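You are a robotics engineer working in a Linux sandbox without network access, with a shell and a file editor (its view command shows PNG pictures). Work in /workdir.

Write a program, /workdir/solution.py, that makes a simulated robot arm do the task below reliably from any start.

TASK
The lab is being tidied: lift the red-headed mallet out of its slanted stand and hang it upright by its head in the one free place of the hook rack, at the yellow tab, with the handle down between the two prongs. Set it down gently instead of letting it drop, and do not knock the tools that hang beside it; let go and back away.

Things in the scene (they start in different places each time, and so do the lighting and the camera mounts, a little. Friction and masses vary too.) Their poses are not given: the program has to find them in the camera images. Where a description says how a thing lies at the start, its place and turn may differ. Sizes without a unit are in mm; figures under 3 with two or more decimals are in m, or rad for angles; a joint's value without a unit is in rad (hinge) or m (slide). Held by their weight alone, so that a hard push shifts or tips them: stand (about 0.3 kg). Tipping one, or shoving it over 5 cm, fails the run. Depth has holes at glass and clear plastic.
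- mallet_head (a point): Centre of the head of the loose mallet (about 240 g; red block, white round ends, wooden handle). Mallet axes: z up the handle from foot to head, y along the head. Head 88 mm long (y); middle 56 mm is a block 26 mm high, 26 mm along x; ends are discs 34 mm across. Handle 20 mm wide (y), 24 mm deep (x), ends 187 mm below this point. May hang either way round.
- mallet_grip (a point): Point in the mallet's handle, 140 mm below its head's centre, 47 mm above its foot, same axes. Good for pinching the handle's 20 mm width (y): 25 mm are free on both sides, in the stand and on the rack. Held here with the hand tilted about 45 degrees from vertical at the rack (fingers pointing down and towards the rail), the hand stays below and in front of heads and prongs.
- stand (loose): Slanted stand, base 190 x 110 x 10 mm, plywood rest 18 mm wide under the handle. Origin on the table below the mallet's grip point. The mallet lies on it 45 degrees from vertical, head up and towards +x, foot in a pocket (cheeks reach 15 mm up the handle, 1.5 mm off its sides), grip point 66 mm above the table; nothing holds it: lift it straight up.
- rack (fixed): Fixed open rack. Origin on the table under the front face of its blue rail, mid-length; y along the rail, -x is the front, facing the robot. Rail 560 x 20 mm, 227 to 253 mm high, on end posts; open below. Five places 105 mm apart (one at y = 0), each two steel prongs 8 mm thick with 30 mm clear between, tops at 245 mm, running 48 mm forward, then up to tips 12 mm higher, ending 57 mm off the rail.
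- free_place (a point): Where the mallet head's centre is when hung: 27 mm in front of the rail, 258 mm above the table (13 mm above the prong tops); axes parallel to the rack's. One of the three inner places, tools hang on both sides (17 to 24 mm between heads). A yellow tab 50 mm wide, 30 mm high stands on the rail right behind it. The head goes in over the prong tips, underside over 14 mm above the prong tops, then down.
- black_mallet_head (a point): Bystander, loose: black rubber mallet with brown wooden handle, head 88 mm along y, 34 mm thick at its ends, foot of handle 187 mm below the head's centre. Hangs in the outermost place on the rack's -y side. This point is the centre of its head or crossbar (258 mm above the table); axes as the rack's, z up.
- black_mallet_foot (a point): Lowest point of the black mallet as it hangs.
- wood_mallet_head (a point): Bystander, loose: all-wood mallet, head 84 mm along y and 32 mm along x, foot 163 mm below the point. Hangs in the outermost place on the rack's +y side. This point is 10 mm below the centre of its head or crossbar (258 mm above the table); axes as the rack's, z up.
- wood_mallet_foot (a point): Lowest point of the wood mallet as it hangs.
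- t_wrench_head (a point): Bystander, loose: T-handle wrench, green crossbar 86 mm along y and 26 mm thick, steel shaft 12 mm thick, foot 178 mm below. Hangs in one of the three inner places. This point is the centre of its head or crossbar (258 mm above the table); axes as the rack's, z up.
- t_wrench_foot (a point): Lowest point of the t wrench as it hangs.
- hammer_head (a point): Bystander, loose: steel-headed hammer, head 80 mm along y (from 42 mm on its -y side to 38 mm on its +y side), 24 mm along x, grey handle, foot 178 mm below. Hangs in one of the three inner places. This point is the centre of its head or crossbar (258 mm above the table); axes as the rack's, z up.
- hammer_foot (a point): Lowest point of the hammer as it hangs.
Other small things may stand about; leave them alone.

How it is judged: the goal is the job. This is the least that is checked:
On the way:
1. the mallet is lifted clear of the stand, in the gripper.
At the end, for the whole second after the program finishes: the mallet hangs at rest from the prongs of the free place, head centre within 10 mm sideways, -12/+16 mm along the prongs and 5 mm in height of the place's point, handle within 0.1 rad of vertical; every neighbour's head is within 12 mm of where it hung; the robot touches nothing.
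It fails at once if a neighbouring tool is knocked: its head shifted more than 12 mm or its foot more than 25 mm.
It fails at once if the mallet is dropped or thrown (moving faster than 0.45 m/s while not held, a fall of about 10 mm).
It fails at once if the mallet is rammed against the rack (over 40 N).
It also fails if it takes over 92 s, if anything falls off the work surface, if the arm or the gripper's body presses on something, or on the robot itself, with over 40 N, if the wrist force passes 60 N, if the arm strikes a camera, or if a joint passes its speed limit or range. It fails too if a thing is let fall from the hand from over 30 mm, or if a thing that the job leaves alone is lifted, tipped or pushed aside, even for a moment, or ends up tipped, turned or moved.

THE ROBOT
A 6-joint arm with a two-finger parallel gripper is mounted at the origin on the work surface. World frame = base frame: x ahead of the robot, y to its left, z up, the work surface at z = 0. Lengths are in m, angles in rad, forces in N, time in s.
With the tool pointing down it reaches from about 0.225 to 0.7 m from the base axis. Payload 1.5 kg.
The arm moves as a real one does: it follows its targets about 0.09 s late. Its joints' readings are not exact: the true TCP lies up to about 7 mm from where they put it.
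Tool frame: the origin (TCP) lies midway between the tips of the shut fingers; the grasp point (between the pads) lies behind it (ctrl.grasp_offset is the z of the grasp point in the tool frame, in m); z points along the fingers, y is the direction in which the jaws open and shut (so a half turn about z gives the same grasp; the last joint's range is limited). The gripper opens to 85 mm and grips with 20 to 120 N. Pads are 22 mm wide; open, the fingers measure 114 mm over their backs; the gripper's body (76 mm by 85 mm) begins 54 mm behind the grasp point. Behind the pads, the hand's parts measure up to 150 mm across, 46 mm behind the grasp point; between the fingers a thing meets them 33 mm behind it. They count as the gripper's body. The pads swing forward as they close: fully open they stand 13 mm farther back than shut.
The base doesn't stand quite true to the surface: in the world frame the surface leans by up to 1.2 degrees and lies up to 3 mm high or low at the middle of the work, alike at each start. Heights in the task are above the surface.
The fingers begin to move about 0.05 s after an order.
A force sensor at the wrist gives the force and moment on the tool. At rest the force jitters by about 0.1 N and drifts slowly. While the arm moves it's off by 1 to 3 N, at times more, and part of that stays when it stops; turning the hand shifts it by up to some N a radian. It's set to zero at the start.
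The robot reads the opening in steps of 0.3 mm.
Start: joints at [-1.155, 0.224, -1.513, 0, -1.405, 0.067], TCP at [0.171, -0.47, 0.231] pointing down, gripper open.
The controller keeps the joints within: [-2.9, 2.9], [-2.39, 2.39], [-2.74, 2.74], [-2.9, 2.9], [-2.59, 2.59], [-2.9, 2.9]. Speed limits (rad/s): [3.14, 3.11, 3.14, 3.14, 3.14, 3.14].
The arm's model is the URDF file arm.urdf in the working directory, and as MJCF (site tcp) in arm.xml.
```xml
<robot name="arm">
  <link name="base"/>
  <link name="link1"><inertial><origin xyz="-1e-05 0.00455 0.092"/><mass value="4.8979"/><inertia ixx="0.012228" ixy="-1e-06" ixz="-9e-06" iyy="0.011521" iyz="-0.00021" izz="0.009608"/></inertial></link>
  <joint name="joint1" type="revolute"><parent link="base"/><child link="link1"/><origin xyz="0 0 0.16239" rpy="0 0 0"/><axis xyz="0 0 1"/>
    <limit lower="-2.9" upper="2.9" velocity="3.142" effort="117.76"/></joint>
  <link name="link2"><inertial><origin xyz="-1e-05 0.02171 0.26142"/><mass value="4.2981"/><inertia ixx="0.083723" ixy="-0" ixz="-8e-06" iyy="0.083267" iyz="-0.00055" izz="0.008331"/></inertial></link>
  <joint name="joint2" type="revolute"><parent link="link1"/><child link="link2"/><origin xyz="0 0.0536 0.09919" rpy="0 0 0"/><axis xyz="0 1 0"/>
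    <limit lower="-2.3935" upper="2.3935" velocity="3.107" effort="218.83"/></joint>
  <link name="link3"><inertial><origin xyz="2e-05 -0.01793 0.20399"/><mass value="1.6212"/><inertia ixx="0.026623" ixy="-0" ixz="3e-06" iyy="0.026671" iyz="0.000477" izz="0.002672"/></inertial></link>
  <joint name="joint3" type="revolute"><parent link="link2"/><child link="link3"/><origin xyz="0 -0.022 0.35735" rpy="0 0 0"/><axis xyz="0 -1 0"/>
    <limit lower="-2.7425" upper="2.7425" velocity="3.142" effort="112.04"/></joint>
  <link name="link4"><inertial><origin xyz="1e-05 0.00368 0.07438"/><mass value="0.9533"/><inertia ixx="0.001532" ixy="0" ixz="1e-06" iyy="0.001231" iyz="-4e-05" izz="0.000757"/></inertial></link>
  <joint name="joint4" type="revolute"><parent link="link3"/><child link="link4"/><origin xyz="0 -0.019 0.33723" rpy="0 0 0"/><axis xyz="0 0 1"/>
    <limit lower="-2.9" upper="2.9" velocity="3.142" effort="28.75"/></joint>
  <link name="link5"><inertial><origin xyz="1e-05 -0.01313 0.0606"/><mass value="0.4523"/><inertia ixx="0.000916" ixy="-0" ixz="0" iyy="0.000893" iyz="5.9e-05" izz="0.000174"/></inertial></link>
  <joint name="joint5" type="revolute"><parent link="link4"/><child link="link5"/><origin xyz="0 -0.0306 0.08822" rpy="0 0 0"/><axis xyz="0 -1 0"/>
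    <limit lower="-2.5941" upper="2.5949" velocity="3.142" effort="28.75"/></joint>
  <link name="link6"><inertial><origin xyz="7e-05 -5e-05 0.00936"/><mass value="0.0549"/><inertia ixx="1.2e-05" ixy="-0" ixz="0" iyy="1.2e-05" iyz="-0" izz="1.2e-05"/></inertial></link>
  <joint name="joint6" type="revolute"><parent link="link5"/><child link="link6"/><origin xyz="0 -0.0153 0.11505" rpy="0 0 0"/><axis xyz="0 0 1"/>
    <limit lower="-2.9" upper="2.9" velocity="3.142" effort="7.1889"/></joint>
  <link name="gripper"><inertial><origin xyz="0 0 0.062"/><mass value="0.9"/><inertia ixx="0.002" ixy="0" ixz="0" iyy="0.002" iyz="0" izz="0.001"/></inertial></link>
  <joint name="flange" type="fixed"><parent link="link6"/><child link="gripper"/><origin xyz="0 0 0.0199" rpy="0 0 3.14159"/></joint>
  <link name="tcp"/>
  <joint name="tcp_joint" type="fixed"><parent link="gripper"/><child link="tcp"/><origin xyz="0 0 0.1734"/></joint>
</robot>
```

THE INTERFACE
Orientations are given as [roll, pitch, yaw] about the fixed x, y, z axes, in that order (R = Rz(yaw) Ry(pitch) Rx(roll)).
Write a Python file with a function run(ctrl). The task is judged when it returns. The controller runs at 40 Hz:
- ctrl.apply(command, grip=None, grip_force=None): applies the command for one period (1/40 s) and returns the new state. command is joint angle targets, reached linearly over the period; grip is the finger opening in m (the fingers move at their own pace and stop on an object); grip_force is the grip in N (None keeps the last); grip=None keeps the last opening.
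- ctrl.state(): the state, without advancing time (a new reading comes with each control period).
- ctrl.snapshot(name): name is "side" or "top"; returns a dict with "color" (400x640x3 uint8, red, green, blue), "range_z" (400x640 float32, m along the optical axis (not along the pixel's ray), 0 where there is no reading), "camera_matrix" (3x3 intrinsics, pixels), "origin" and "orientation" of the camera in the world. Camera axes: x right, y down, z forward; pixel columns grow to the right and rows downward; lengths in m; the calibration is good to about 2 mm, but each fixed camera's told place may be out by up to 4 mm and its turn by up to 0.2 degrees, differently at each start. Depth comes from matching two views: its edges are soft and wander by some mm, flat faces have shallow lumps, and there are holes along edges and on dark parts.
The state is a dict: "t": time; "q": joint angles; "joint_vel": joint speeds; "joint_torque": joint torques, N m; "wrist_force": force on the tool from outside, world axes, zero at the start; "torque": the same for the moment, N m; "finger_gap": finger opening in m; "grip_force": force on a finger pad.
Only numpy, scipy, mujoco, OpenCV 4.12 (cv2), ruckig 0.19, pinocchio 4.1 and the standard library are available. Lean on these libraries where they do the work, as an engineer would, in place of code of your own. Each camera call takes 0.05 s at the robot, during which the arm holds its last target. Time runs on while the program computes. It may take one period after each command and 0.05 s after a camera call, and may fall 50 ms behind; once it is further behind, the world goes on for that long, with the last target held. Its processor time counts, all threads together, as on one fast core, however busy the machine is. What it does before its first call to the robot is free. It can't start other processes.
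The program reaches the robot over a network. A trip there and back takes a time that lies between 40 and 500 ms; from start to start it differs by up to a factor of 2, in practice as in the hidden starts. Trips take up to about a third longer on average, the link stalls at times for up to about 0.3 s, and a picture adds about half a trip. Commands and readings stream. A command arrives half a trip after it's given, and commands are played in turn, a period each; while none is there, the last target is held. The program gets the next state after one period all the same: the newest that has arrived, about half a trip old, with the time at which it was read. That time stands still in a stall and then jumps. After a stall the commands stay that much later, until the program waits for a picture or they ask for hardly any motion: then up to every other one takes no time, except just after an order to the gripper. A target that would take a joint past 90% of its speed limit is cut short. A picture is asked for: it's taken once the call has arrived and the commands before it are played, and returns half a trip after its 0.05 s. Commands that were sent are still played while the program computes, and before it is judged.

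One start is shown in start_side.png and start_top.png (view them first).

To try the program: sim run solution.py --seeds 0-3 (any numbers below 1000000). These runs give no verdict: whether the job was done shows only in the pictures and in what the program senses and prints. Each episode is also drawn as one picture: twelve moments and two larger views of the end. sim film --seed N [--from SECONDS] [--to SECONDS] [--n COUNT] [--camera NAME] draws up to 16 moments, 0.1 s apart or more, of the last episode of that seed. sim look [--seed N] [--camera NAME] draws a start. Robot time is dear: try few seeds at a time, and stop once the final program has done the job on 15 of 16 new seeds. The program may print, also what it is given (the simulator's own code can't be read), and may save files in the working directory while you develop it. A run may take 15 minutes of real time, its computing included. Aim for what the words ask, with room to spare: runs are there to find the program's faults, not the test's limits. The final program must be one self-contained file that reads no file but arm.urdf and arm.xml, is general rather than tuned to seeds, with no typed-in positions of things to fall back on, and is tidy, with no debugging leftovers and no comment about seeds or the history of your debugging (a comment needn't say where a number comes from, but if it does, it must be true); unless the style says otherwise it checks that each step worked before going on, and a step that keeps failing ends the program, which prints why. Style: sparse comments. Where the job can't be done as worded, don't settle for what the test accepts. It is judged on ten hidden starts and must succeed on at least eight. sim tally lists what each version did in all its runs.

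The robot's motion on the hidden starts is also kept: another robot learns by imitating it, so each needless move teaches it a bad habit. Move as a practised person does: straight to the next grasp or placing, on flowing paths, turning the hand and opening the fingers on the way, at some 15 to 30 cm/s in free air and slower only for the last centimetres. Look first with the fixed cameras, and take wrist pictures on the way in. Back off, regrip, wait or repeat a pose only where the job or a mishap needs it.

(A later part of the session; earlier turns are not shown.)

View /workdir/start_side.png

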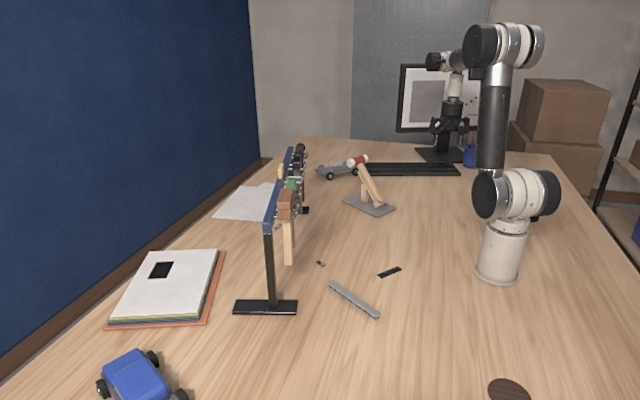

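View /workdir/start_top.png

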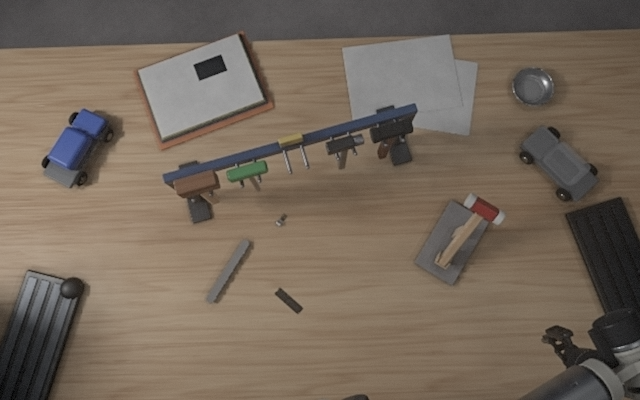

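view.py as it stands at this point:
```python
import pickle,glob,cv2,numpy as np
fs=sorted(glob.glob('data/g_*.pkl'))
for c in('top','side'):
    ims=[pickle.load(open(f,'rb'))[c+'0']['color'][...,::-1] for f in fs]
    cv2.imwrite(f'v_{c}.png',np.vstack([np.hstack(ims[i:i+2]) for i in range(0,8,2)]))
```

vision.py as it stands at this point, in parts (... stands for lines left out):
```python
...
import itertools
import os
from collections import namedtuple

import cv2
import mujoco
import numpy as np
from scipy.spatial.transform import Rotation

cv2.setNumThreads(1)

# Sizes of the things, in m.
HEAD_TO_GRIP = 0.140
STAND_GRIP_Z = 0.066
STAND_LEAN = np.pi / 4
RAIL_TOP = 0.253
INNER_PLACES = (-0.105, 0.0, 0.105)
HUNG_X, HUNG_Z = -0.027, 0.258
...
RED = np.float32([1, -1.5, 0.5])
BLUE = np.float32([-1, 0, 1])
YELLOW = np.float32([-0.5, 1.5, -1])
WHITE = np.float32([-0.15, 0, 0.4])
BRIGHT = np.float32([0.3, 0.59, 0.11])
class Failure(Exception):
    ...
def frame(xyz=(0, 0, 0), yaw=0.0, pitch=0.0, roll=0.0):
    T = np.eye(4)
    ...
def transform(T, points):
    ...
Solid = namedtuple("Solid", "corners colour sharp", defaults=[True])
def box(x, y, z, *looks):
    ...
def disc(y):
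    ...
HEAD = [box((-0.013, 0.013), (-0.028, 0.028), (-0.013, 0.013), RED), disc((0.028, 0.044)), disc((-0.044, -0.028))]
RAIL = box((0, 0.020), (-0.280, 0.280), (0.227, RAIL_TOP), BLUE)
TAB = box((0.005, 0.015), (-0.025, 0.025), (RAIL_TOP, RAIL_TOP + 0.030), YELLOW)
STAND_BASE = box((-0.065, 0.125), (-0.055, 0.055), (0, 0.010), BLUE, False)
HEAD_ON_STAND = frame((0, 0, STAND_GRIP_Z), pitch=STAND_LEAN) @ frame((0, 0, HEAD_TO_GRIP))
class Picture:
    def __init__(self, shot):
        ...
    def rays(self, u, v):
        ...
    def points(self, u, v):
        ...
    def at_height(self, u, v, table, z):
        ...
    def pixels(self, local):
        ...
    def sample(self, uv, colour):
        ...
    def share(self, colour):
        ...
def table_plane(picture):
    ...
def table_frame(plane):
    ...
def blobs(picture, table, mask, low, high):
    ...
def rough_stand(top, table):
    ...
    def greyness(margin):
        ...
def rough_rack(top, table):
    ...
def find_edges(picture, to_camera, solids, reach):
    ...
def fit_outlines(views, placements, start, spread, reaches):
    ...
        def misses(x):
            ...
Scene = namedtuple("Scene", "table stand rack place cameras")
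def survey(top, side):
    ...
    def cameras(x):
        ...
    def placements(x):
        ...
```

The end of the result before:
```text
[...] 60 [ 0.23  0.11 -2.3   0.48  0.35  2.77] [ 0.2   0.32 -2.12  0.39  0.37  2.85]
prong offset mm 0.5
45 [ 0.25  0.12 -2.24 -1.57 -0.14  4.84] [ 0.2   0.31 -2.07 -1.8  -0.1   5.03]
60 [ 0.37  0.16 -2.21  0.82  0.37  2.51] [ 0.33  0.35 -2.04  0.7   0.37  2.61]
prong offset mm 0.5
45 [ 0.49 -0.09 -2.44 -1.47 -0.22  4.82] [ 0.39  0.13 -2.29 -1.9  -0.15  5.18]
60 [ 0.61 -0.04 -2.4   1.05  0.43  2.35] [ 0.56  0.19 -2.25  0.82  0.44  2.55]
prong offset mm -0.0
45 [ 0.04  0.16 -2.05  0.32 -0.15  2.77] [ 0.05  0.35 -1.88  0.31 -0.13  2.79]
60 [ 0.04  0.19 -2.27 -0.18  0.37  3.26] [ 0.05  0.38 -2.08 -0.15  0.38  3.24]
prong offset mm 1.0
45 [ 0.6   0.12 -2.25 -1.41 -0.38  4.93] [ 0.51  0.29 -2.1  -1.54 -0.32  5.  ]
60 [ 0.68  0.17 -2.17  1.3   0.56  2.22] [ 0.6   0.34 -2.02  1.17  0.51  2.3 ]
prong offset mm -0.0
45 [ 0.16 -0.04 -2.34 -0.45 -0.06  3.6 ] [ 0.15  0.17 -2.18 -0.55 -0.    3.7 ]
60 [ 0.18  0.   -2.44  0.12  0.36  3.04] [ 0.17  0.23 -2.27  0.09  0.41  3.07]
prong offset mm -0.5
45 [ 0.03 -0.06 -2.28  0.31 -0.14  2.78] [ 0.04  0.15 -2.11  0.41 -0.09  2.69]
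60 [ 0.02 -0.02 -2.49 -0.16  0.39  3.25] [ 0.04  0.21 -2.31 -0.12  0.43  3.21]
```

```bash
cd /workdir; cat > motion.py <<'E'


def locate_head(top, side, scene, expected):
    """The head's true position less the expected one, along the expected pose's axes."""
    top.pose, side.pose = scene.cameras
    views = [(top, HEAD), (side, HEAD)]

    def placements(x):
        return [np.linalg.inv(camera) @ expected @ frame(x[:3], *x[3:]) for camera in scene.cameras]

    red = blobs(top, expected, top.share(RED) > 0.10, -0.03, 0.05)
    if not red:
        raise Failure("the mallet's head is not in view at the rack")
    start = np.r_[top.at_height(*red[0], expected, 0).mean(0), 0, 0, 0]
    x, matched = fit_outlines(views, placements, start, np.r_[[0.008] * 3, 0.03, 0.03, 0.02], (6, 5, 4, 2, 1.5, 1.5))
    if matched[0] < 40 or matched[1] < 15:
        raise Failure("the mallet's head does not match its outline at the rack")
    return x[:3]


# ---------------------------------------------------------------- motion

PERIOD = 1 / 40
JOINT_RANGE = np.array([2.9, 2.39, 2.74, 2.9, 2.59, 2.9])
OPEN_GAP = 0.052
GRIP_FORCE = 80
GRIP_BELOW_HEAD = 0.134
# With the hand at 45 degrees the wrist would be singular at the rack.
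HAND_TILT = np.radians(60)
FRONT_X = -0.090
ENTRY_Z = HUNG_Z + 0.022

# A stroke is a joint path over 0..1, started at a time; strokes that overlap add up to one flowing move.
Stroke = namedtuple("Stroke", "begin duration path")


def ease(s):
    s = np.clip(s, 0, 1)
    return s ** 3 * (10 - 15 * s + 6 * s * s)


def shifted(T, xyz):
    return T @ frame(xyz)


class Arm:
    """Moves the mallet's frame, as it is or will be held in the hand."""

    def __init__(self, ctrl):
        self.model = mujoco.MjModel.from_xml_path(os.path.join(os.path.dirname(os.path.abspath(__file__)), "arm.xml"))
        self.data = mujoco.MjData(self.model)
        self.ctrl = ctrl
        hand = frame((0, 0, -GRIP_BELOW_HEAD), pitch=-HAND_TILT, roll=np.pi)
        self.held = np.linalg.inv(shifted(hand, (0, 0, -ctrl.grasp_offset)))
        self.state = ctrl.state()
        self.q = np.array(self.state["q"])

    def pose(self, q):
        self.data.qpos[:] = q
        mujoco.mj_kinematics(self.model, self.data)
        T = frame(self.data.site_xpos[0])
        T[:3, :3] = self.data.site_xmat[0].reshape(3, 3)
        return T @ self.held

    def solve(self, goal, q, joints=6):
        """Inverse kinematics; with joints=3 the wrist stays as it is and only the position is met."""
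        q, J = np.array(q, float), np.zeros((6, 6))
        for _ in range(100):
            T = self.pose(q)
            turn = Rotation.from_matrix(goal[:3, :3] @ T[:3, :3].T).as_rotvec()
            error = np.r_[goal[:3, 3] - T[:3, 3], turn][:joints]
            if abs(error).max() < 2e-5:
                if (abs(q) < JOINT_RANGE - 0.01).all():
                    return q
                break
            mujoco.mj_comPos(self.model, self.data)
            mujoco.mj_jac(self.model, self.data, J[:3], J[3:], T[:3, 3].copy(), self.model.site_bodyid[0])
            A = J[:joints, :joints]
            step = np.linalg.solve(A.T @ A + 1e-6 * np.eye(joints), A.T @ error)
            q[:joints] += step / max(1, abs(step).max() / 0.2)
        raise Failure(f"the arm cannot bring the mallet to {goal[:3, 3].round(3)}")

    def line(self, q, goal):
        """Joint path that takes the mallet straight to the goal."""
        start, path = self.pose(q), [q]
        turn = Rotation.from_matrix(goal[:3, :3] @ start[:3, :3].T).as_rotvec()
        for s in np.linspace(0, 1, 9)[1:]:
            T = frame(start[:3, 3] * (1 - s) + goal[:3, 3] * s)
            T[:3, :3] = Rotation.from_rotvec(turn * s).as_matrix() @ start[:3, :3]
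            path.append(self.solve(T, path[-1]))
        return np.array(path)

    def curve(self, q, via, end):
        """Joint path that bends the head's way towards via. The wrist turns joint by joint, as it passes its singularity."""
        a, b, path = self.pose(q)[:3, 3], self.pose(end)[:3, 3], []
        for s in np.linspace(0, 1, 9):
            point = (1 - s) ** 2 * a + 2 * s * (1 - s) * via + s * s * b
            path.append(self.solve(frame(point), q + s * (end - q), joints=3))
        return np.array(path)

    def send(self, q, grip=None):
        self.q = q
        self.state = self.ctrl.apply(q, grip=grip, grip_force=GRIP_FORCE)

    def hold(self, seconds):
        for _ in range(round(seconds / PERIOD)):
            self.send(self.q)

    def move(self, *strokes, grip=None, max_force=20):
        t = np.arange(PERIOD, max(s.begin + s.duration for s in strokes) + PERIOD, PERIOD)
        targets = self.q + sum(
            CubicSpline(np.linspace(0, 1, len(s.path)), s.path - s.path[0])(ease((t - s.begin) / s.duration))
            for s in strokes)
        rest = np.array(self.state["wrist_force"])
        for q in targets:
            self.send(q, grip)
            grip = None
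            if np.linalg.norm(self.state["wrist_force"] - rest) > max_force:
                self.send(np.array(self.state["q"]))
                raise Failure("the hand or the mallet ran into something")

    def slide_fingers(self, start, end, seconds):
        for gap in np.linspace(start, end, round(seconds / PERIOD) + 1)[1:]:
            self.send(self.q, gap)

    def wait_for(self, condition, seconds):
        for _ in range(round(seconds / PERIOD)):
            if condition(self.state):
                return True
            self.send(self.q)
        return False

    def look(self):
        side = self.ctrl.snapshot("side")
        top = self.ctrl.snapshot("top")
        self.state = self.ctrl.state()
        return Picture(top), Picture(side)


def travel_time(arm, path, speed=0.22):
    points = np.array([transform(arm.pose(q), (0, 0, -GRIP_BELOW_HEAD)) for q in path])
    length = np.linalg.norm(np.diff(points, axis=0), axis=1).sum()
    return max(1.0, length / speed, abs(np.diff(path, axis=0)).sum(0).max() / 0.9)


# ---------------------------------------------------------------- the job

def holding(state):
    return 0.016 < state["finger_gap"] < 0.0235 and state["grip_force"] > 0.5 * GRIP_FORCE


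def grasp(arm, scene):
    stand = scene.table @ frame((*scene.stand[:2], 0), scene.stand[2])
    over = arm.line(arm.q, shifted(stand, (0, 0, 0.13)) @ HEAD_ON_STAND)
    down = arm.line(over[-1], stand @ HEAD_ON_STAND)
    seconds = travel_time(arm, over)
    arm.move(Stroke(0, seconds, over), Stroke(seconds - 0.65, 1.2, down), grip=OPEN_GAP)
    arm.slide_fingers(OPEN_GAP, 0.016, 0.55)
    arm.send(arm.q, 0.0)
    return arm.wait_for(holding, 2.0)


def pick(arm):
    home = arm.q
    for _ in range(3):
        scene = survey(*arm.look())
        if grasp(arm, scene):
            return scene
        print("missed the handle; looking again")
        arm.slide_fingers(arm.state["finger_gap"], OPEN_GAP, 0.4)
        up = arm.line(arm.q, frame((0, 0, 0.13)) @ arm.pose(arm.q))
        back = arm.line(up[-1], arm.pose(home))
        arm.move(Stroke(0, 1.2, up), Stroke(0.7, travel_time(arm, back), back))
    raise Failure("could not grip the mallet's handle")


def carry(arm, scene, place):
    """Lift the mallet out and bring it upright in front of the free place."""
    up = arm.line(arm.q, frame(scene.table[:3, 2] * 0.10) @ arm.pose(arm.q))
    front = shifted(place, (FRONT_X, 0, ENTRY_Z))
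    end = arm.solve(front, (np.arctan2(front[1, 3], front[0, 3]), 0.1, -2.3, 0, 0.5, 0))
    via = transform(np.linalg.inv(place), (arm.pose(up[-1])[:3, 3] + front[:3, 3]) / 2)
    via[0] = min(via[0], FRONT_X - 0.04)
    across = arm.curve(up[-1], transform(place, via), end)
    arm.move(Stroke(0, 1.1, up), Stroke(0.5, travel_time(arm, across), across))
    arm.hold(0.1)
    if not holding(arm.state):
        raise Failure("the mallet slipped out of the fingers")


def set_down(arm, place):
    """Sink until the prongs carry the mallet."""
    start, end = arm.q, arm.solve(frame(place[:3, 2] * -0.010) @ arm.pose(arm.q), arm.q)
    for s in np.linspace(0, 1, 100):
        arm.send(start + s * (end - start))
        lift = arm.state["wrist_force"] @ place[:3, 2]
        if s == 0 or s < 0.15:
            free = lift
        if lift - free > 4:
            arm.send(arm.q)
            return
    raise Failure("the mallet found no prongs to rest on")


def hang(arm, scene, place):
    front = shifted(place, (FRONT_X, 0, ENTRY_Z))
    error = locate_head(*arm.look(), scene, front)
    print("error", error * 1e3)
    if np.linalg.norm(error) > 0.035:
        raise Failure("the mallet has turned in the fingers")
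    aim = shifted(place, -error)
    align = arm.line(arm.q, shifted(aim, (FRONT_X + error[0], 0, ENTRY_Z)))
    enter = arm.line(align[-1], shifted(aim, (HUNG_X, 0, ENTRY_Z)))
    lower = arm.line(enter[-1], shifted(aim, (HUNG_X, 0, HUNG_Z + 0.003)))
    arm.move(Stroke(0, 0.4, align), Stroke(0.1, 1.0, enter), Stroke(0.8, 0.7, lower), max_force=15)
    set_down(arm, place)


def let_go(arm, place):
    arm.slide_fingers(0.018, OPEN_GAP, 0.5)
    if not arm.wait_for(lambda state: state["finger_gap"] > 0.03, 2.0):
        raise Failure("the fingers did not open")
    away = arm.line(arm.q, frame(place[:3, :3] @ (-0.075, 0, 0.035)) @ arm.pose(arm.q))
    arm.move(Stroke(0, 0.9, away))


def run(ctrl):
    try:
        arm = Arm(ctrl)
        scene = pick(arm)
        place = shifted(scene.table @ frame((*scene.rack[:2], 0), scene.rack[2]), (0, scene.place, 0))
        carry(arm, scene, place)
        hang(arm, scene, place)
        let_go(arm, place)
        off = locate_head(*arm.look(), scene, shifted(place, (HUNG_X, 0, HUNG_Z)))
        if (abs(off) > (0.012, 0.010, 0.005)).any():
            raise Failure(f"the mallet's head hangs {(off * 1000).round(1)} mm off its place")
        print(f"done: the mallet's head hangs {(off * 1000).round(1)} mm from its place")
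    except Failure as why:
        print("stopped:", why)
E
sed -i 's/^from scipy.spatial/from scipy.interpolate import CubicSpline\n&/' vision.py
cat vision.py motion.py > solution.py
cat > logger.py <<'E'


_run = run
def run(ctrl):
    import pickle, time
    class W:
        grasp_offset = ctrl.grasp_offset
        log = []; shots = []
        def state(s): return ctrl.state()
        def apply(s, q, grip=None, grip_force=None):
            import sys
            st = ctrl.apply(q, grip=grip, grip_force=grip_force)
            f = sys._getframe(2); n = f.f_code.co_name + '/' + f.f_back.f_code.co_name
            s.log.append((n, np.array(q), grip, st)); return st
        def snapshot(s, n):
            r = ctrl.snapshot(n); s.shots.append(r); return r
    w = W()
    try: _run(w)
    finally:
        n = 'data/r_%d.pkl' % time.time_ns(); print(n); pickle.dump((w.log, w.shots), open(n, 'wb'))
E
cat > t5.py <<'E'
import pickle,glob
from solution import *
np.set_printoptions(precision=2,suppress=True,linewidth=190)
for f in sorted(glob.glob('data/g_*.pkl')):
    d=pickle.load(open(f,'rb'))
    class C:
        grasp_offset=-.0187;Q=[]
        st=dict(d['state'],finger_gap=.02,grip_force=80)
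        def state(s):return s.st
        def apply(s,q,**k): s.Q.append(q);return s.st
        def snapshot(s,n):return d[n+'0']
    c=C();arm=Arm(c);sc=pick(arm);n=len(c.Q)
    place=shifted(sc.table@frame((*sc.rack[:2],0),sc.rack[2]),(0,sc.place,0));carry(arm,sc,place)
    Q=np.array(c.Q);st=np.linalg.inv(sc.table@frame((*sc.stand[:2],0),sc.stand[2]))
    G=np.array([transform(st@arm.pose(q),(0,0,-.134)) for q in Q])
    print(n/40,(len(Q)-n)/40,'qd',abs(np.diff(Q,axis=0)).max(0)*40,'v',np.linalg.norm(np.diff(G,axis=0),axis=1).max()*40,'q3',Q[:,2].min())
    H=np.array([transform(np.linalg.inv(place)@arm.pose(q),(0,0,0)) for q in Q[n:]])
    F=np.array([transform(st@arm.pose(q),(0,0,-.187)) for q in Q[n:]])
    E=np.array([Rotation.from_matrix((np.linalg.inv(place)@arm.pose(q))[:3,:3]).as_euler('xyz',degrees=True) for q in Q[n:]])
    if f in sorted(glob.glob('data/g_*.pkl'))[5:7]:
        print(np.int32(G[:n:6].T*1e3));print(np.int32(np.c_[H*1e3,F*1e3,E][::6].T))
E
python t5.py
```

```text
2.325 2.975 qd [1.3  0.71 0.93 0.74 1.07 0.61] v 0.42195201595031795 q3 -2.584342035966689
2.75 2.025 qd [1.01 0.52 0.71 0.48 1.69 0.58] v 0.41185303682855723 q3 -2.324924747942997
2.4 2.625 qd [1.02 0.56 0.78 0.75 1.18 0.51] v 0.4168812351107889 q3 -2.3475922363157715
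2.55 2.675 qd [1.25 0.53 0.78 0.96 1.21 0.7 ] v 0.4189397991496207 q3 -2.507102580952841
2.425 2.35 qd [0.86 0.45 0.71 0.16 1.37 0.1 ] v 0.4172385646963024 q3 -2.2967112262780303
2.575 2.9 qd [1.23 0.58 0.7  1.08 1.18 0.79] v 0.41932138991870976 q3 -2.4226280981994734
[[ -95  -94  -89  -79  -64  -45  -26   -9    0    4    4    4    4    4    4    4    4    4]
 [-296 -292 -272 -235 -183 -126  -73  -32   -8    0    0    0    0    0    0    0    0    0]
 [ 250  249  246  239  231  221  210  193  168  138  109   85   73   70   70   70   70   70]]
[[-146 -146 -146 -146 -146 -146 -144 -142 -139 -134 -129 -122 -115 -107 -101  -96  -92  -90  -90  -90]
 [-535 -535 -535 -535 -534 -527 -509 -478 -435 -380 -318 -253 -188 -129  -79  -41  -16   -3    0    0]
 [ 165  168  180  202  227  249  262  266  267  269  271  272  274  276  277  278  279  279  279  279]
 [ -33  -33  -33  -33  -33  -35  -39  -45  -54  -64  -77  -92 -108 -122 -133 -141 -147 -149 -150 -150]
 [   0    0    0    0    0    6   23   52   93  145  203  263  320  370  412  443  463  473  476  476]
 [  32   35   48   70   95  115  123  120  112  104   98   94   92   91   91   92   92   92   92   92]
 [   0    0    0    0    0    1    3    6    9   11   12   12   10    7    5    2    1    0    0    0]
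 [  44   44   44   44   44   44   41   38   32   25   18   12    8    5    3    1    0    0    0    0]
 [ -33  -33  -33  -33  -33  -32  -29  -24  -19  -14   -9   -5   -1    0    0    0    0    0    0    0]]
2.725 2.275 qd [0.89 0.72 1.15 0.08 1.46 0.27] v 0.4092804651439303 q3 -2.443712158715397
[[-222 -220 -210 -191 -162 -125  -84  -47  -18   -1    4    4    4    4    4    4    4    4    4]
 [-262 -259 -245 -218 -180 -135  -90  -51  -21   -5    0    0    0    0    0    0    0    0    0]
 [ 245  245  243  238  231  223  215  207  192  168  138  109   85   73   70   70   70   70   70]]
[[ -99  -99  -99  -99  -99 -101 -105 -109 -112 -111 -107 -100  -94  -90  -90  -90]
 [-394 -394 -394 -394 -392 -380 -350 -303 -242 -176 -112  -59  -23   -4    0    0]
 [ 165  168  180  202  227  250  263  268  270  273  275  277  279  279  279  279]
 [ -33  -33  -33  -33  -33  -38  -47  -59  -69  -76  -80  -82  -84  -84  -84  -84]
 [   0    0    0    0    1    9   30   64  111  168  228  282  322  343  348  348]
 [  32   35   48   70   95  114  120  114  104   96   92   91   92   92   92   92]
 [   0    0    0    0    0    0    0    0    0    0    0    0    0    0    0    0]
 [  44   44   44   44   44   43   40   34   26   18   11    6    2    0    0    0]
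 [ -29  -29  -29  -29  -29  -28  -27  -25  -21  -16  -10   -5   -2    0    0    0]]
2.3 2.2 qd [0.91 0.58 0.95 0.36 1.56 0.96] v 0.41900754076603497 q3 -2.4938781380867683
```

```bash
cd /workdir; python - <<'E'
s=open('motion.py').read()
s=s.replace('''def ease(s):
    s = np.clip(s, 0, 1)
    return s ** 3 * (10 - 15 * s + 6 * s * s)
''','''def ease(s):
    """0 to 1, with a third each of speeding up, cruising and slowing down."""
    s = np.clip(s, 0, 1)
    near = np.minimum(s, 1 - s)
    ramp = np.minimum(near, 1 / 3)
    done = 0.75 * (ramp - np.sin(3 * np.pi * ramp) / (3 * np.pi)) + 1.5 * (near - ramp)
    return np.where(s < 0.5, done, 1 - done)
''').replace("speed=0.22","speed=0.2")
open('motion.py','w').write(s)
E
cat > mk.sh <<'E'
cat vision.py motion.py > solution.py; cat solution.py logger.py > dev.py
E
cat > pl.py <<'E'
import pickle,glob,sys
from solution import *
np.set_printoptions(precision=1,suppress=True,linewidth=190)
class C:
    grasp_offset=-.0187
    def state(s):return {'q':np.zeros(6)}
arm=Arm(C())
log,shots=pickle.load(open(sorted(glob.glob('data/r_*'))[int(sys.argv[1])],'rb'))
for i,(n,q,g,s) in enumerate(log):
    if i%int(sys.argv[2])==0 and (len(sys.argv)<4 or any(a in n for a in sys.argv[3:])): print(i,n[:16].ljust(16),'%.2f'%s['t'],arm.pose(q)[:3,3]*1e3,arm.pose(s['q'])[:3,3]*1e3,s['wrist_force'],(s['torque']*10),g and round(g*1e3,1),round(s['finger_gap']*1e3,1),round(s['grip_force']))
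E
sh mk.sh; sim run dev.py --seeds 1; python pl.py -1 3; ls pics
```

```text
seed 1: ran (14.46 s, 0.12 s of it while the program computed)
  peaks (forces smoothed over 0.04 s; joint_speed as a share of its limit): {'wrist_N': 18.91, 'joint_speed': 0.31}
  printed:
    error [-2.29447077  3.83862029  1.24801385]
    done: the mallet's head hangs [ 1.3  0.8 -0.2] mm from its place
    data/r_1799213850589718484.pkl
seed 1 drawn, picture: /workdir/pics/film_9_1.png
1 run
0 move/grasp       0.82 [ 210.5 -578.8  316.3] [ 210.5 -578.8  316.3] [-0.  -0.1  0. ] [0. 0. 0.] 52.0 85.3 0
3 move/grasp       0.92 [ 211.5 -577.4  316.2] [ 210.5 -578.8  316.3] [ 0.  -0.1  0. ] [ 0.  0. -0.] None 85.3 0
6 move/grasp       0.96 [ 215.7 -571.9  315.8] [ 210.5 -578.8  316.3] [-0.   0.2  0. ] [-0.  0. -0.] None 85.3 0
9 move/grasp       1.07 [ 224.3 -560.3  315. ] [ 210.5 -578.8  316.3] [0.1 0.  0. ] [ 0.  -0.  -0.1] None 85.3 0
12 move/grasp       1.14 [ 237.6 -542.6  313.8] [ 210.5 -578.8  316.3] [-0.2 -0.  -0.2] [0. 0. 0.] None 80.0 0
15 move/grasp       1.20 [ 254.2 -520.5  312.2] [ 210.5 -578.8  316.3] [-0.1  0.  -0.2] [-0. -0.  0.] None 72.0 0
18 move/grasp       1.28 [ 271.9 -496.9  310.6] [ 212.8 -576.7  316.7] [ 0.  -0.4  0.7] [-0.6  0.2  0. ] None 60.3 0
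21 move/grasp       1.37 [ 289.7 -473.2  309. ] [ 219.6 -567.5  315.4] [ 0.6 -0.2  1.4] [-0.7  0.4  0.1] None 52.0 0
24 move/grasp       1.43 [ 307.4 -449.5  307.3] [ 228.1 -556.1  314.2] [ 2.4  0.4 -0.8] [-0.5  0.4  0. ] None 52.0 0
27 move/grasp       1.50 [ 325.2 -425.8  305.5] [ 242.7 -536.7  312.8] [-0.2 -0.2 -0.2] [-0.1  0.4  0. ] None 52.0 0
30 move/grasp       1.56 [ 343.  -402.2  302.2] [ 255.9 -518.9  311.8] [-0.6  0.7  0.3] [0.3 0.3 0.1] None 52.0 0
33 move/grasp       1.66 [ 360.9 -378.6  295.8] [ 279.1 -487.5  310.2] [ 0.2  4.1 -1. ] [ 1.1 -0.2  0.2] None 52.0 0
36 move/grasp       1.73 [ 378.6 -355.4  286. ] [ 292.6 -469.4  309.4] [-1.7  0.3  0.3] [0.3 0.8 0.2] None 52.0 0
39 move/grasp       1.79 [ 394.1 -334.8  273.6] [ 307.7 -450.2  308.3] [-1.7  2.3  1.4] [0.4 0.7 0.1] None 52.0 0
42 move/grasp       1.88 [ 405.4 -319.6  260.5] [ 329.4 -421.5  305.7] [-0.8  2.9  2.9] [0.7 0.9 0.2] None 52.0 0
45 move/grasp       1.97 [ 412.  -310.7  247.8] [ 349.5 -395.3  301.4] [0.1 3.5 1.7] [0.6 0.9 0.3] None 52.0 0
48 move/grasp       2.04 [ 414.6 -307.2  235.4] [ 367.6 -371.9  294.3] [-0.3  2.3  1.7] [0.7 1.  0.2] None 52.0 0
51 move/grasp       2.08 [ 414.9 -306.8  223.2] [ 377.3 -359.3  288.8] [2.6 3.7 1.1] [0.9 1.  0.3] None 52.0 0
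54 move/grasp       2.14 [ 415.  -306.9  211. ] [ 389.5 -342.8  279.6] [ 1.3  5.2 -0.9] [1.1 1.  0.3] None 52.0 0
57 move/grasp       2.26 [ 415.  -307.   198.9] [ 407.1 -318.8  262.4] [3.  4.  0.6] [1.2 1.1 0.5] None 52.0 0
60 move/grasp       2.34 [ 415.1 -307.   187.1] [ 413.3 -310.7  248.7] [0.9 3.6 1.1] [1.1 1.2 0.5] None 52.0 0
63 move/grasp       2.40 [ 415.1 -307.1  177.4] [ 415.  -308.7  239. ] [1.2 1.5 2. ] [0.9 1.3 0.4] None 52.0 0
66 move/grasp       2.49 [ 415.1 -307.1  171.1] [ 415.7 -308.4  224.1] [1.1 2.9 0.6] [0.7 1.5 0.4] None 52.0 0
69 move/grasp       2.57 [ 415.1 -307.1  168.1] [ 415.9 -308.6  211.9] [ 0.7  2.6 -0.4] [0.6 1.5 0.4] None 52.0 0
72 move/grasp       2.64 [ 415.1 -307.1  167.4] [ 416.1 -308.6  199.8] [1.3 2.4 1.2] [0.7 1.5 0.4] None 52.0 0
75 slide_fingers/gr 2.71 [ 415.1 -307.1  167.4] [ 416.2 -308.6  189.6] [0.8 0.7 0.8] [0.8 1.6 0.4] 48.7 52.0 0
78 slide_fingers/gr 2.78 [ 415.1 -307.1  167.4] [ 416.1 -308.5  180.3] [0.5 2.4 1.8] [0.7 1.5 0.4] 43.8 52.0 0
81 slide_fingers/gr 2.84 [ 415.1 -307.1  167.4] [ 416.  -308.3  175. ] [0.9 1.9 0.2] [0.7 1.6 0.3] 38.9 52.0 0
84 slide_fingers/gr 2.93 [ 415.1 -307.1  167.4] [ 415.6 -308.   170.2] [0.  2.1 0.7] [0.7 1.6 0.4] 34.0 52.0 0
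87 slide_fingers/gr 3.02 [ 415.1 -307.1  167.4] [ 415.5 -307.9  169.2] [0.6 2.1 0.4] [0.7 1.6 0.4] 29.1 50.0 0
90 slide_fingers/gr 3.09 [ 415.1 -307.1  167.4] [ 415.5 -307.8  169.1] [0.5 2.3 0.6] [0.7 1.5 0.3] 24.2 45.3 0
93 slide_fingers/gr 3.15 [ 415.1 -307.1  167.4] [ 415.4 -307.8  168.9] [0.7 2.2 0.8] [0.6 1.5 0.3] 19.3 41.2 0
96 grasp/pick       3.24 [ 415.1 -307.1  167.4] [ 415.2 -307.6  168.4] [0.6 2.3 0.5] [0.7 1.5 0.3] 0.0 35.3 0
99 wait_for/grasp   3.30 [ 415.1 -307.1  167.4] [ 415.2 -307.6  168.1] [0.4 2.  0.6] [0.7 1.5 0.3] None 31.5 0
102 wait_for/grasp   3.38 [ 415.1 -307.1  167.4] [ 415.2 -307.6  168. ] [0.2 0.7 1.6] [-1.1  1.6 -0.1] None 26.5 0
105 wait_for/grasp   3.45 [ 415.1 -307.1  167.4] [ 415.2 -307.6  168. ] [-0.5  0.4  2.2] [-1.7  2.2 -0.4] None 21.8 0
108 move/carry       3.54 [ 415.1 -307.1  167.4] [ 415.3 -307.7  168.2] [-3.   5.2 18.6] [2.6 0.4 0.9] None 18.8 77
111 move/carry       3.61 [ 415.1 -307.1  168.2] [ 415.3 -307.7  168.2] [-3.   5.3 18.9] [2.6 0.5 0.8] None 18.8 77
114 move/carry       3.68 [ 415.1 -307.1  171.4] [ 415.3 -307.7  168.2] [-2.8  5.2 18.9] [2.6 0.5 0.8] None 18.8 77
117 move/carry       3.76 [ 415.1 -307.1  177.8] [ 415.3 -307.7  168.2] [-3.   5.1 18.7] [2.6 0.5 0.8] None 18.8 77
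120 move/carry       3.83 [ 415.1 -307.   186.8] [ 415.3 -307.7  168.2] [-2.9  5.2 18.8] [2.7 0.5 0.8] None 18.8 77
123 move/carry       3.91 [ 415. -307.  197.] [ 415.3 -307.7  168.2] [-3.   5.2 19.1] [2.6 0.5 0.8] None 18.8 77
126 move/carry       3.98 [ 415.  -306.9  207.2] [ 415.3 -307.7  168.2] [-2.3  4.7 16.2] [2.1 0.2 0.8] None 18.8 77
129 move/carry       4.07 [ 415.  -306.8  217.4] [ 413.9 -306.4  168.7] [ 1.   2.5 -3.4] [1.5 4.9 0.4] None 18.8 78
132 move/carry       4.13 [ 414.9 -306.2  227.7] [ 412.  -304.7  172.2] [ 0.1  2.8 -3.5] [2.3 5.8 0.5] None 18.8 78
135 move/carry       4.22 [ 415.  -304.1  238. ] [ 412.3 -304.4  183.3] [ 0.8  1.5 -2.3] [2.  4.7 0.4] None 18.8 78
138 move/carry       4.28 [ 415.1 -300.   248.3] [ 413.  -304.7  193.5] [ 1.1  2.3 -2.5] [1.8 4.4 0.2] None 18.8 78
141 move/carry       4.36 [ 415.5 -293.2  257.5] [ 413.2 -304.8  204.2] [ 1.9  1.6 -0.6] [1.9 4.5 0.3] None 18.8 78
144 move/carry       4.42 [ 416.3 -283.4  264. ] [ 413.3 -304.6  212.1] [ 1.   1.5 -1.7] [1.9 4.7 0.2] None 18.8 78
147 move/carry       4.51 [ 417.2 -270.3  267.4] [ 413.5 -303.6  224.5] [ 0.6  2.6 -1.6] [1.8 4.6 0.3] None 18.8 78
150 move/carry       4.58 [ 418.4 -254.3  268.6] [ 413.6 -301.4  235. ] [ 1.1  1.  -1.2] [1.8 4.7 0.2] None 18.8 78
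153 move/carry       4.65 [ 419.7 -235.4  269. ] [ 414.  -298.   244.7] [ 1.   0.8 -2.5] [1.9 5.8 0.1] None 18.8 78
156 move/carry       4.72 [ 421.1 -214.4  269.5] [ 416.4 -292.5  257.3] [1.9 0.4 0.3] [ 0.7  3.6 -0.1] None 18.8 78
159 move/carry       4.80 [ 422.7 -192.   270.1] [ 417.2 -281.9  264.1] [-0.   1.5 -0.3] [1.5 5.  0.1] None 18.8 78
162 move/carry       4.89 [ 424.3 -168.8  270.6] [ 418.  -265.2  267.1] [ 0.5  1.5 -2.4] [1.4 5.4 0.1] None 18.8 78
165 move/carry       4.96 [ 425.9 -145.4  271.1] [ 419.  -251.1  267.5] [-1.7 -0.1 -1.7] [ 1.2  5.8 -0. ] None 18.8 78
168 move/carry       5.03 [ 427.5 -122.1  271.7] [ 420.3 -232.2  267.7] [-0.9  0.8 -0.8] [1.2 6.2 0. ] None 18.8 78
171 move/carry       5.11 [429.1 -98.8 272.2] [ 421.7 -210.9  267.9] [ 0.   2.3 -2. ] [1.2 6.7 0.1] None 18.8 78
174 move/carry       5.17 [430.7 -75.5 272.7] [ 423.  -190.7  268.4] [-0.6  0.8 -1.3] [1.2 7.  0.2] None 18.8 78
177 move/carry       5.25 [432.4 -52.2 273.3] [ 424.6 -167.5  269.1] [-0.5  3.7 -4.6] [1.  7.4 0.3] None 18.8 78
180 move/carry       5.34 [434.  -29.  273.8] [ 426.6 -138.9  269.9] [-1.9  1.1 -2. ] [0.7 7.8 0.3] None 18.8 78
183 move/carry       5.42 [435.6  -5.7 274.3] [ 428.2 -115.5  270.6] [-1.   1.9 -3.7] [0.3 8.1 0.3] None 18.8 78
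186 move/carry       5.49 [437.2  17.6 274.9] [429.9 -92.1 271.3] [-0.3  2.6 -1.6] [0.1 8.4 0.2] None 18.8 78
189 move/carry       5.52 [438.8  40.9 275.4] [430.4 -84.3 271.5] [-1.4  2.8  0. ] [-0.1  8.5  0.3] None 18.8 78
192 move/carry       5.63 [440.4  64.2 276. ] [433.  -48.  272.7] [-0.2  4.3 -2.2] [-0.6  9.5  0.3] None 18.8 78
195 move/carry       5.72 [442.   87.5 276.5] [434.7 -22.1 275.6] [-2.7  2.6 -3.5] [-0.9  8.6  0.2] None 18.8 78
198 move/carry       5.78 [443.6 110.8 277. ] [436.   -3.9 277. ] [-1.6  3.7 -2. ] [-1.1  8.8  0.3] None 18.8 78
201 move/carry       5.85 [445.2 133.5 277.6] [437.6  19.4 277.9] [-1.5  2.7 -1.9] [-1.5  9.   0.2] None 18.8 78
204 move/carry       5.94 [446.7 154.8 278.1] [438.4  47.7 276.3] [-1.8  2.6 -2.1] [-1.7  8.6  0.2] None 18.8 78
207 move/carry       5.99 [448.  174.  278.5] [438.2  63.  274.4] [-3.9  0.8 -2.1] [-2.3  9.8  0.3] None 18.8 78
210 move/carry       6.08 [449.1 190.5 278.9] [439.7  91.2 274.2] [ 0.   1.4 -1.1] [-2.4  9.3  0.2] None 18.8 78
213 move/carry       6.15 [450.1 204.1 279.2] [441.3 111.6 275.2] [-0.8  3.3 -1.8] [-2.5  9.   0.3] None 18.8 78
216 move/carry       6.23 [450.8 214.4 279.4] [443.2 136.5 276. ] [-2.7  4.6 -1.2] [-2.7  9.2  0.4] None 18.8 78
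219 move/carry       6.31 [451.3 221.6 279.6] [444.7 157.5 276.4] [-1.6  2.8 -2.5] [-2.7  9.1  0.6] None 18.8 78
222 move/carry       6.39 [451.6 226.1 279.7] [446.1 178.3 276.7] [-2.4  4.3 -1.9] [-2.9  9.   0.7] None 18.8 78
225 move/carry       6.46 [451.8 228.5 279.8] [447.1 192.5 276.9] [-1.8  3.  -2.6] [-2.9  9.1  0.7] None 18.8 78
228 move/carry       6.53 [451.8 229.2 279.8] [448.  205.5 277.1] [-1.8  3.6 -1.7] [-3.   9.2  0.8] None 18.8 78
231 move/carry       6.62 [451.8 229.3 279.8] [448.8 216.3 277.2] [-2.4  3.8 -2.5] [-3.   9.4  0.8] None 18.8 78
234 hold/carry       6.67 [451.8 229.3 279.8] [449.3 220.9 277.5] [-2.7  2.5 -1.2] [-3.   9.2  0.7] None 18.8 78
237 move/hang        7.50 [451.9 229.3 279.7] [451.9 229.1 279.7] [-2.2  2.7 -1.5] [-3.   9.2  0.2] None 18.8 78
240 move/hang        7.62 [452.1 228.5 279.5] [451.9 229.1 279.8] [-2.2  2.5 -1.7] [-3.1  9.2  0.1] None 18.8 78
243 move/hang        7.70 [453.  227.7 279.2] [451.8 229.4 279.8] [-2.1  2.4 -1.5] [-3.1  9.2  0.4] None 18.8 78
246 move/hang        7.78 [455.9 227.4 278.8] [451.7 229.5 279.8] [-2.   2.6 -1.4] [-3.1  9.2  0.3] None 18.8 78
249 move/hang        7.84 [461.1 228.2 278.6] [451.7 229.5 279.8] [-2.1  2.7 -1.5] [-3.1  9.2  0.3] None 18.8 78
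252 move/hang        7.92 [467.8 230.1 278.6] [451.8 229.3 279.7] [-2.5  2.2 -1.3] [-3.1  9.3  0. ] None 18.8 78
255 move/hang        7.99 [474.8 232.1 278.6] [452.1 229.5 279.8] [-2.1  2.8 -0.7] [-2.9  9.   0.3] None 18.8 78
258 move/hang        8.06 [481.9 234.2 278.6] [452.8 229.2 279.2] [-3.4  3.5 -1.8] [-3.2  9.7  0.5] None 18.8 78
261 move/hang        8.11 [488.9 236.3 278.6] [454.4 228.7 279.1] [-2.9  2.7 -1.6] [-3.2  9.6  0.3] None 18.8 78
264 move/hang        8.21 [496.  238.4 278.6] [461.7 229.  279.6] [-2.5  3.3 -2.6] [-3.1  9.2  0.1] None 18.8 78
267 move/hang        8.27 [503.  240.5 278.7] [467.2 230.4 279.5] [-2.8  2.7 -1.7] [-3.1  9.2  0.3] None 18.8 78
270 move/hang        8.34 [509.2 242.3 278.4] [474.7 232.4 279.2] [-2.2  2.  -1.9] [-3.1  9.2  0.3] None 18.8 78
273 move/hang        8.44 [513.4 243.6 277. ] [484.3 235.  278.7] [-2.4  2.7 -2.1] [-3.   9.3  0.2] None 18.8 78
276 move/hang        8.52 [515.3 244.1 274.3] [491.3 236.9 278.6] [-2.9  2.9 -1.6] [-3.1  9.3  0.2] None 18.8 78
279 move/hang        8.59 [515.6 244.2 271.2] [498.3 239.  278.6] [-2.5  3.4 -2.2] [-3.1  9.1  0.3] None 18.8 78
282 move/hang        8.66 [515.6 244.1 268.2] [504.5 240.8 278.7] [-2.8  3.  -2.1] [-3.   9.2  0.2] None 18.8 78
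285 move/hang        8.73 [515.6 244.1 265.1] [510.4 242.5 278.4] [-1.1  2.5 -1.9] [-2.9  8.9  0.3] None 18.8 78
288 move/hang        8.82 [515.6 244.1 262.2] [514.4 243.9 276.2] [-1.4  2.1 -1.1] [-2.9  8.6  0.2] None 18.8 78
291 move/hang        8.88 [515.6 244.1 260.3] [515.4 244.7 272.4] [-2.6  2.4 -2.5] [-3.2 10.   0.7] None 18.8 78
294 move/hang        8.97 [515.6 244.1 259.7] [516.6 243.9 269.7] [-2.5  2.4 -1.9] [-3.1  9.2  0.3] None 18.8 78
297 set_down/hang    9.03 [515.6 244.1 259.6] [517.2 243.4 268.6] [-2.1  2.2 -1.9] [-3.   9.2  0.2] None 18.8 78
300 set_down/hang    9.12 [515.6 244.1 259.3] [518.1 243.1 266.1] [-2.4  2.7 -1.2] [-3.   9.1  0.2] None 18.8 78
303 set_down/hang    9.18 [515.6 244.1 259. ] [518.1 243.4 264.4] [-1.6  2.9 -1.4] [-3.   9.1  0.3] None 18.8 78
306 set_down/hang    9.27 [515.6 244.1 258.7] [517.1 243.6 260.9] [-2.2  3.  -2.2] [-3.2  9.7  0.3] None 18.8 78
309 set_down/hang    9.34 [515.6 244.1 258.4] [516.5 243.7 259.9] [-2.5  2.6 -1.8] [-3.1  9.4  0.3] None 18.8 78
312 set_down/hang    9.43 [515.6 244.1 258.1] [516.2 243.9 259.9] [-2.3  3.  -1.6] [-3.1  9.2  0.3] None 18.8 78
315 set_down/hang    9.49 [515.6 244.1 257.8] [516.1 244.  259.8] [-2.1  2.9 -1.8] [-3.1  9.2  0.3] None 18.8 78
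318 set_down/hang    9.57 [515.6 244.1 257.5] [515.9 244.1 259.3] [-2.   2.8 -1.3] [-3.   9.2  0.3] None 18.8 78
321 set_down/hang    9.65 [515.6 244.1 257.2] [515.8 244.1 258.8] [-2.   2.6 -1.5] [-3.1  9.3  0.3] None 18.8 78
324 set_down/hang    9.72 [515.6 244.  256.8] [515.7 244.1 258.4] [-1.9  2.7 -1.4] [-3.1  9.2  0.3] None 18.8 78
327 set_down/hang    9.78 [515.7 244.  256.5] [515.7 244.1 258.1] [-2.2  2.7 -1.2] [-3.2  9.3  0.3] None 18.8 78
330 set_down/hang    9.82 [515.7 244.  256.2] [515.7 244.1 257.8] [-2.1  2.8 -1.3] [-3.1  9.2  0.3] None 18.8 78
333 set_down/hang    9.92 [515.7 244.  255.9] [515.7 244.1 257.4] [-2.4  2.7 -1.6] [-3.1  9.2  0.3] None 18.8 78
336 set_down/hang    9.97 [515.7 244.  255.6] [515.7 244.1 257.2] [-2.3  2.8 -1.7] [-3.   9.2  0.3] None 18.8 78
339 set_down/hang    10.09 [515.7 244.  255.3] [515.7 244.1 256.7] [-1.9  2.7 -1.6] [-3.1  9.3  0.3] None 18.8 78
342 set_down/hang    10.17 [515.7 244.  255. ] [515.7 244.1 256.4] [-2.1  2.8 -1.1] [-3.1  9.2  0.3] None 18.8 78
345 set_down/hang    10.25 [515.7 244.  254.7] [515.7 244.  256. ] [-2.   2.6 -1.5] [-3.1  9.3  0.3] None 18.8 78
348 set_down/hang    10.32 [515.7 244.  254.4] [515.7 244.  255.7] [-1.8  2.4 -1.6] [-3.   9.3  0.2] None 18.8 78
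351 set_down/hang    10.40 [515.7 244.  254.1] [515.7 244.  255.4] [-1.9  2.8 -1.6] [-3.1  9.3  0.3] None 18.8 78
354 set_down/hang    10.46 [515.7 244.  253.8] [515.7 244.  255.3] [-2.2  2.7 -0.5] [-2.9  7.8  0.3] None 18.8 78
357 set_down/hang    10.52 [515.7 244.  253.5] [515.7 244.  255.3] [-2.2  2.4  0.4] [-2.6  6.4  0.2] None 18.8 78
360 set_down/hang    10.61 [515.7 244.  253.2] [515.8 244.  255.3] [-2.4  2.5  1.7] [-2.2  4.  -0. ] None 18.8 78
363 set_down/hang    10.68 [515.7 244.  253. ] [515.9 244.  255.2] [-3.1  2.   3.5] [-1.7  1.6 -0.2] None 18.8 79
366 slide_fingers/le 10.74 [515.7 244.  253. ] [515.9 244.  255.2] [-3.   2.1  4.8] [-1.4 -0.4 -0.4] 23.1 18.8 79
369 slide_fingers/le 10.84 [515.7 244.  253. ] [516.  244.  255.2] [-3.7  1.9  7.6] [-0.4 -4.4 -0.6] 28.2 18.8 79
372 slide_fingers/le 10.92 [515.7 244.  253. ] [516.1 244.1 255.2] [-3.8  1.9  8.6] [-0.1 -6.  -0.6] 33.3 18.8 79
375 slide_fingers/le 10.97 [515.7 244.  253. ] [516.1 244.1 255.2] [-3.9  1.7  9.5] [ 0.2 -6.9 -0.6] 38.4 18.8 79
378 slide_fingers/le 11.07 [515.7 244.  253. ] [516.  244.  254.6] [-3.7  1.9  0.5] [-2.5  6.4 -0.3] 43.5 21.2 0
381 slide_fingers/le 11.14 [515.7 244.  253. ] [515.9 243.9 254. ] [-1.9  3.1  1.1] [-1.7  5.1  0.5] 48.6 25.6 0
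384 wait_for/let_go  11.20 [515.7 244.  253. ] [515.8 243.8 253.6] [-2.1  2.6  1.2] [-1.9  5.3  0.3] None 29.4 0
387 move/let_go      11.27 [515.5 244.  253.1] [515.8 243.8 253.6] [-2.1  2.6  1.2] [-1.9  5.2  0.3] None 34.1 0
390 move/let_go      11.37 [513.7 243.4 254. ] [515.8 243.8 253.6] [-2.1  2.6  1.3] [-1.8  5.1  0.2] None 41.2 0
393 move/let_go      11.43 [508.6 242.  256.4] [515.8 243.8 253.6] [-2.3  2.6  1.2] [-1.8  5.2  0.3] None 45.6 0
396 move/let_go      11.53 [500.6 239.6 260.3] [515.7 244.  253.2] [-2.1  2.4  1. ] [-1.8  5.2  0.4] None 51.4 0
399 move/let_go      11.58 [491.7 237.  264.6] [515.7 244.  253.1] [-1.9  2.6  1.2] [-1.9  5.2  0.3] None 52.0 0
402 move/let_go      11.68 [482.6 234.3 269. ] [515.2 244.  252.4] [-1.8  2.3  1.4] [-1.6  4.7  0.3] None 52.0 0
405 move/let_go      11.72 [473.6 231.7 273.3] [514.  243.8 251.3] [-1.3  1.9  1.1] [-1.8  5.1  0.4] None 52.0 0
408 move/let_go      11.78 [464.6 229.1 277.7] [510.6 242.7 251. ] [-1.5  2.9  0.5] [-1.9  5.3  0.3] None 52.0 0
411 move/let_go      11.88 [455.8 226.5 282. ] [499.9 239.4 256.3] [-2.8  3.6  2.4] [-1.8  5.2  0.4] None 52.0 0
414 move/let_go      11.97 [448.6 224.3 285.4] [488.9 236.2 262.3] [-1.5  0.6  1.9] [-1.8  5.1  0.3] None 52.0 0
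417 move/let_go      12.03 [444.7 223.2 287.3] [482.9 234.5 265.5] [-0.6  2.1  1.3] [-1.9  5.1  0.3] None 52.0 0
420 move/let_go      12.11 [443.6 222.9 287.8] [472.9 231.6 270.5] [-1.6  3.2 -0.3] [-1.8  5.2  0.3] None 52.0 0
film_9_1.png
```

View /workdir/pics/film_9_1.png

```bash
cd /workdir; sim film --seed 1 --from 2.6 --to 4.4 --n 12; python pl.py -1 1 | sed -n 100,112p
```

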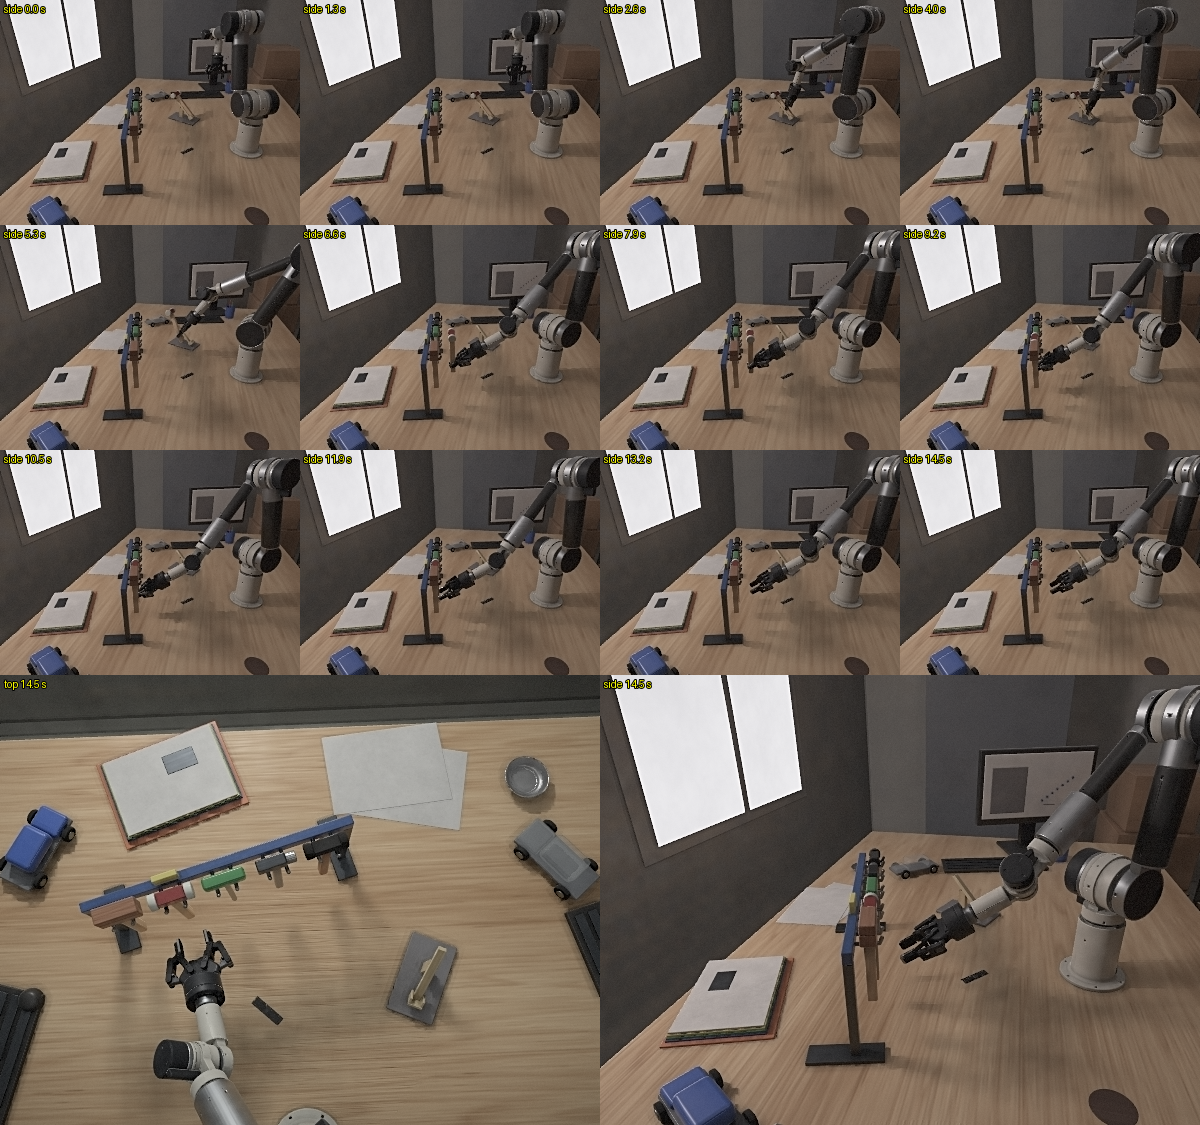

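```text
picture: /workdir/pics/part_0_1.png
99 wait_for/grasp   3.30 [ 415.1 -307.1  167.4] [ 415.2 -307.6  168.1] [0.4 2.  0.6] [0.7 1.5 0.3] None 31.5 0
100 wait_for/grasp   3.33 [ 415.1 -307.1  167.4] [ 415.1 -307.5  168. ] [0.4 2.2 0.6] [0.7 1.4 0.4] None 29.7 0
101 wait_for/grasp   3.35 [ 415.1 -307.1  167.4] [ 415.1 -307.5  168. ] [-0.7  0.3  1.9] [-2.   2.5 -0.6] None 28.2 1
102 wait_for/grasp   3.38 [ 415.1 -307.1  167.4] [ 415.2 -307.6  168. ] [0.2 0.7 1.6] [-1.1  1.6 -0.1] None 26.5 0
103 wait_for/grasp   3.40 [ 415.1 -307.1  167.4] [ 415.1 -307.6  168. ] [-0.7 -0.2  2.1] [-1.9  2.8 -0.6] None 25.0 0
104 wait_for/grasp   3.42 [ 415.1 -307.1  167.4] [ 415.2 -307.6  168. ] [0.2 0.8 1.7] [-1.1  1.7 -0.1] None 23.2 0
105 wait_for/grasp   3.45 [ 415.1 -307.1  167.4] [ 415.2 -307.6  168. ] [-0.5  0.4  2.2] [-1.7  2.2 -0.4] None 21.8 0
106 wait_for/grasp   3.48 [ 415.1 -307.1  167.4] [ 415.2 -307.6  168. ] [-0.8  2.2  6.5] [ 0.7  1.5 -2.1] None 20.0 19
107 wait_for/grasp   3.51 [ 415.1 -307.1  167.4] [ 415.3 -307.7  168.2] [-0.7  3.1 13.9] [-0.3 -1.3  0.3] None 19.1 64
108 move/carry       3.54 [ 415.1 -307.1  167.4] [ 415.3 -307.7  168.2] [-3.   5.2 18.6] [2.6 0.4 0.9] None 18.8 77
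109 move/carry       3.57 [ 415.1 -307.1  167.5] [ 415.3 -307.7  168.2] [-3.   5.1 18.6] [2.5 0.4 0.7] None 18.8 77
110 move/carry       3.58 [ 415.1 -307.1  167.8] [ 415.3 -307.7  168.2] [-3.1  5.2 18.7] [2.6 0.4 0.8] None 18.8 77
111 move/carry       3.61 [ 415.1 -307.1  168.2] [ 415.3 -307.7  168.2] [-3.   5.3 18.9] [2.6 0.5 0.8] None 18.8 77
```

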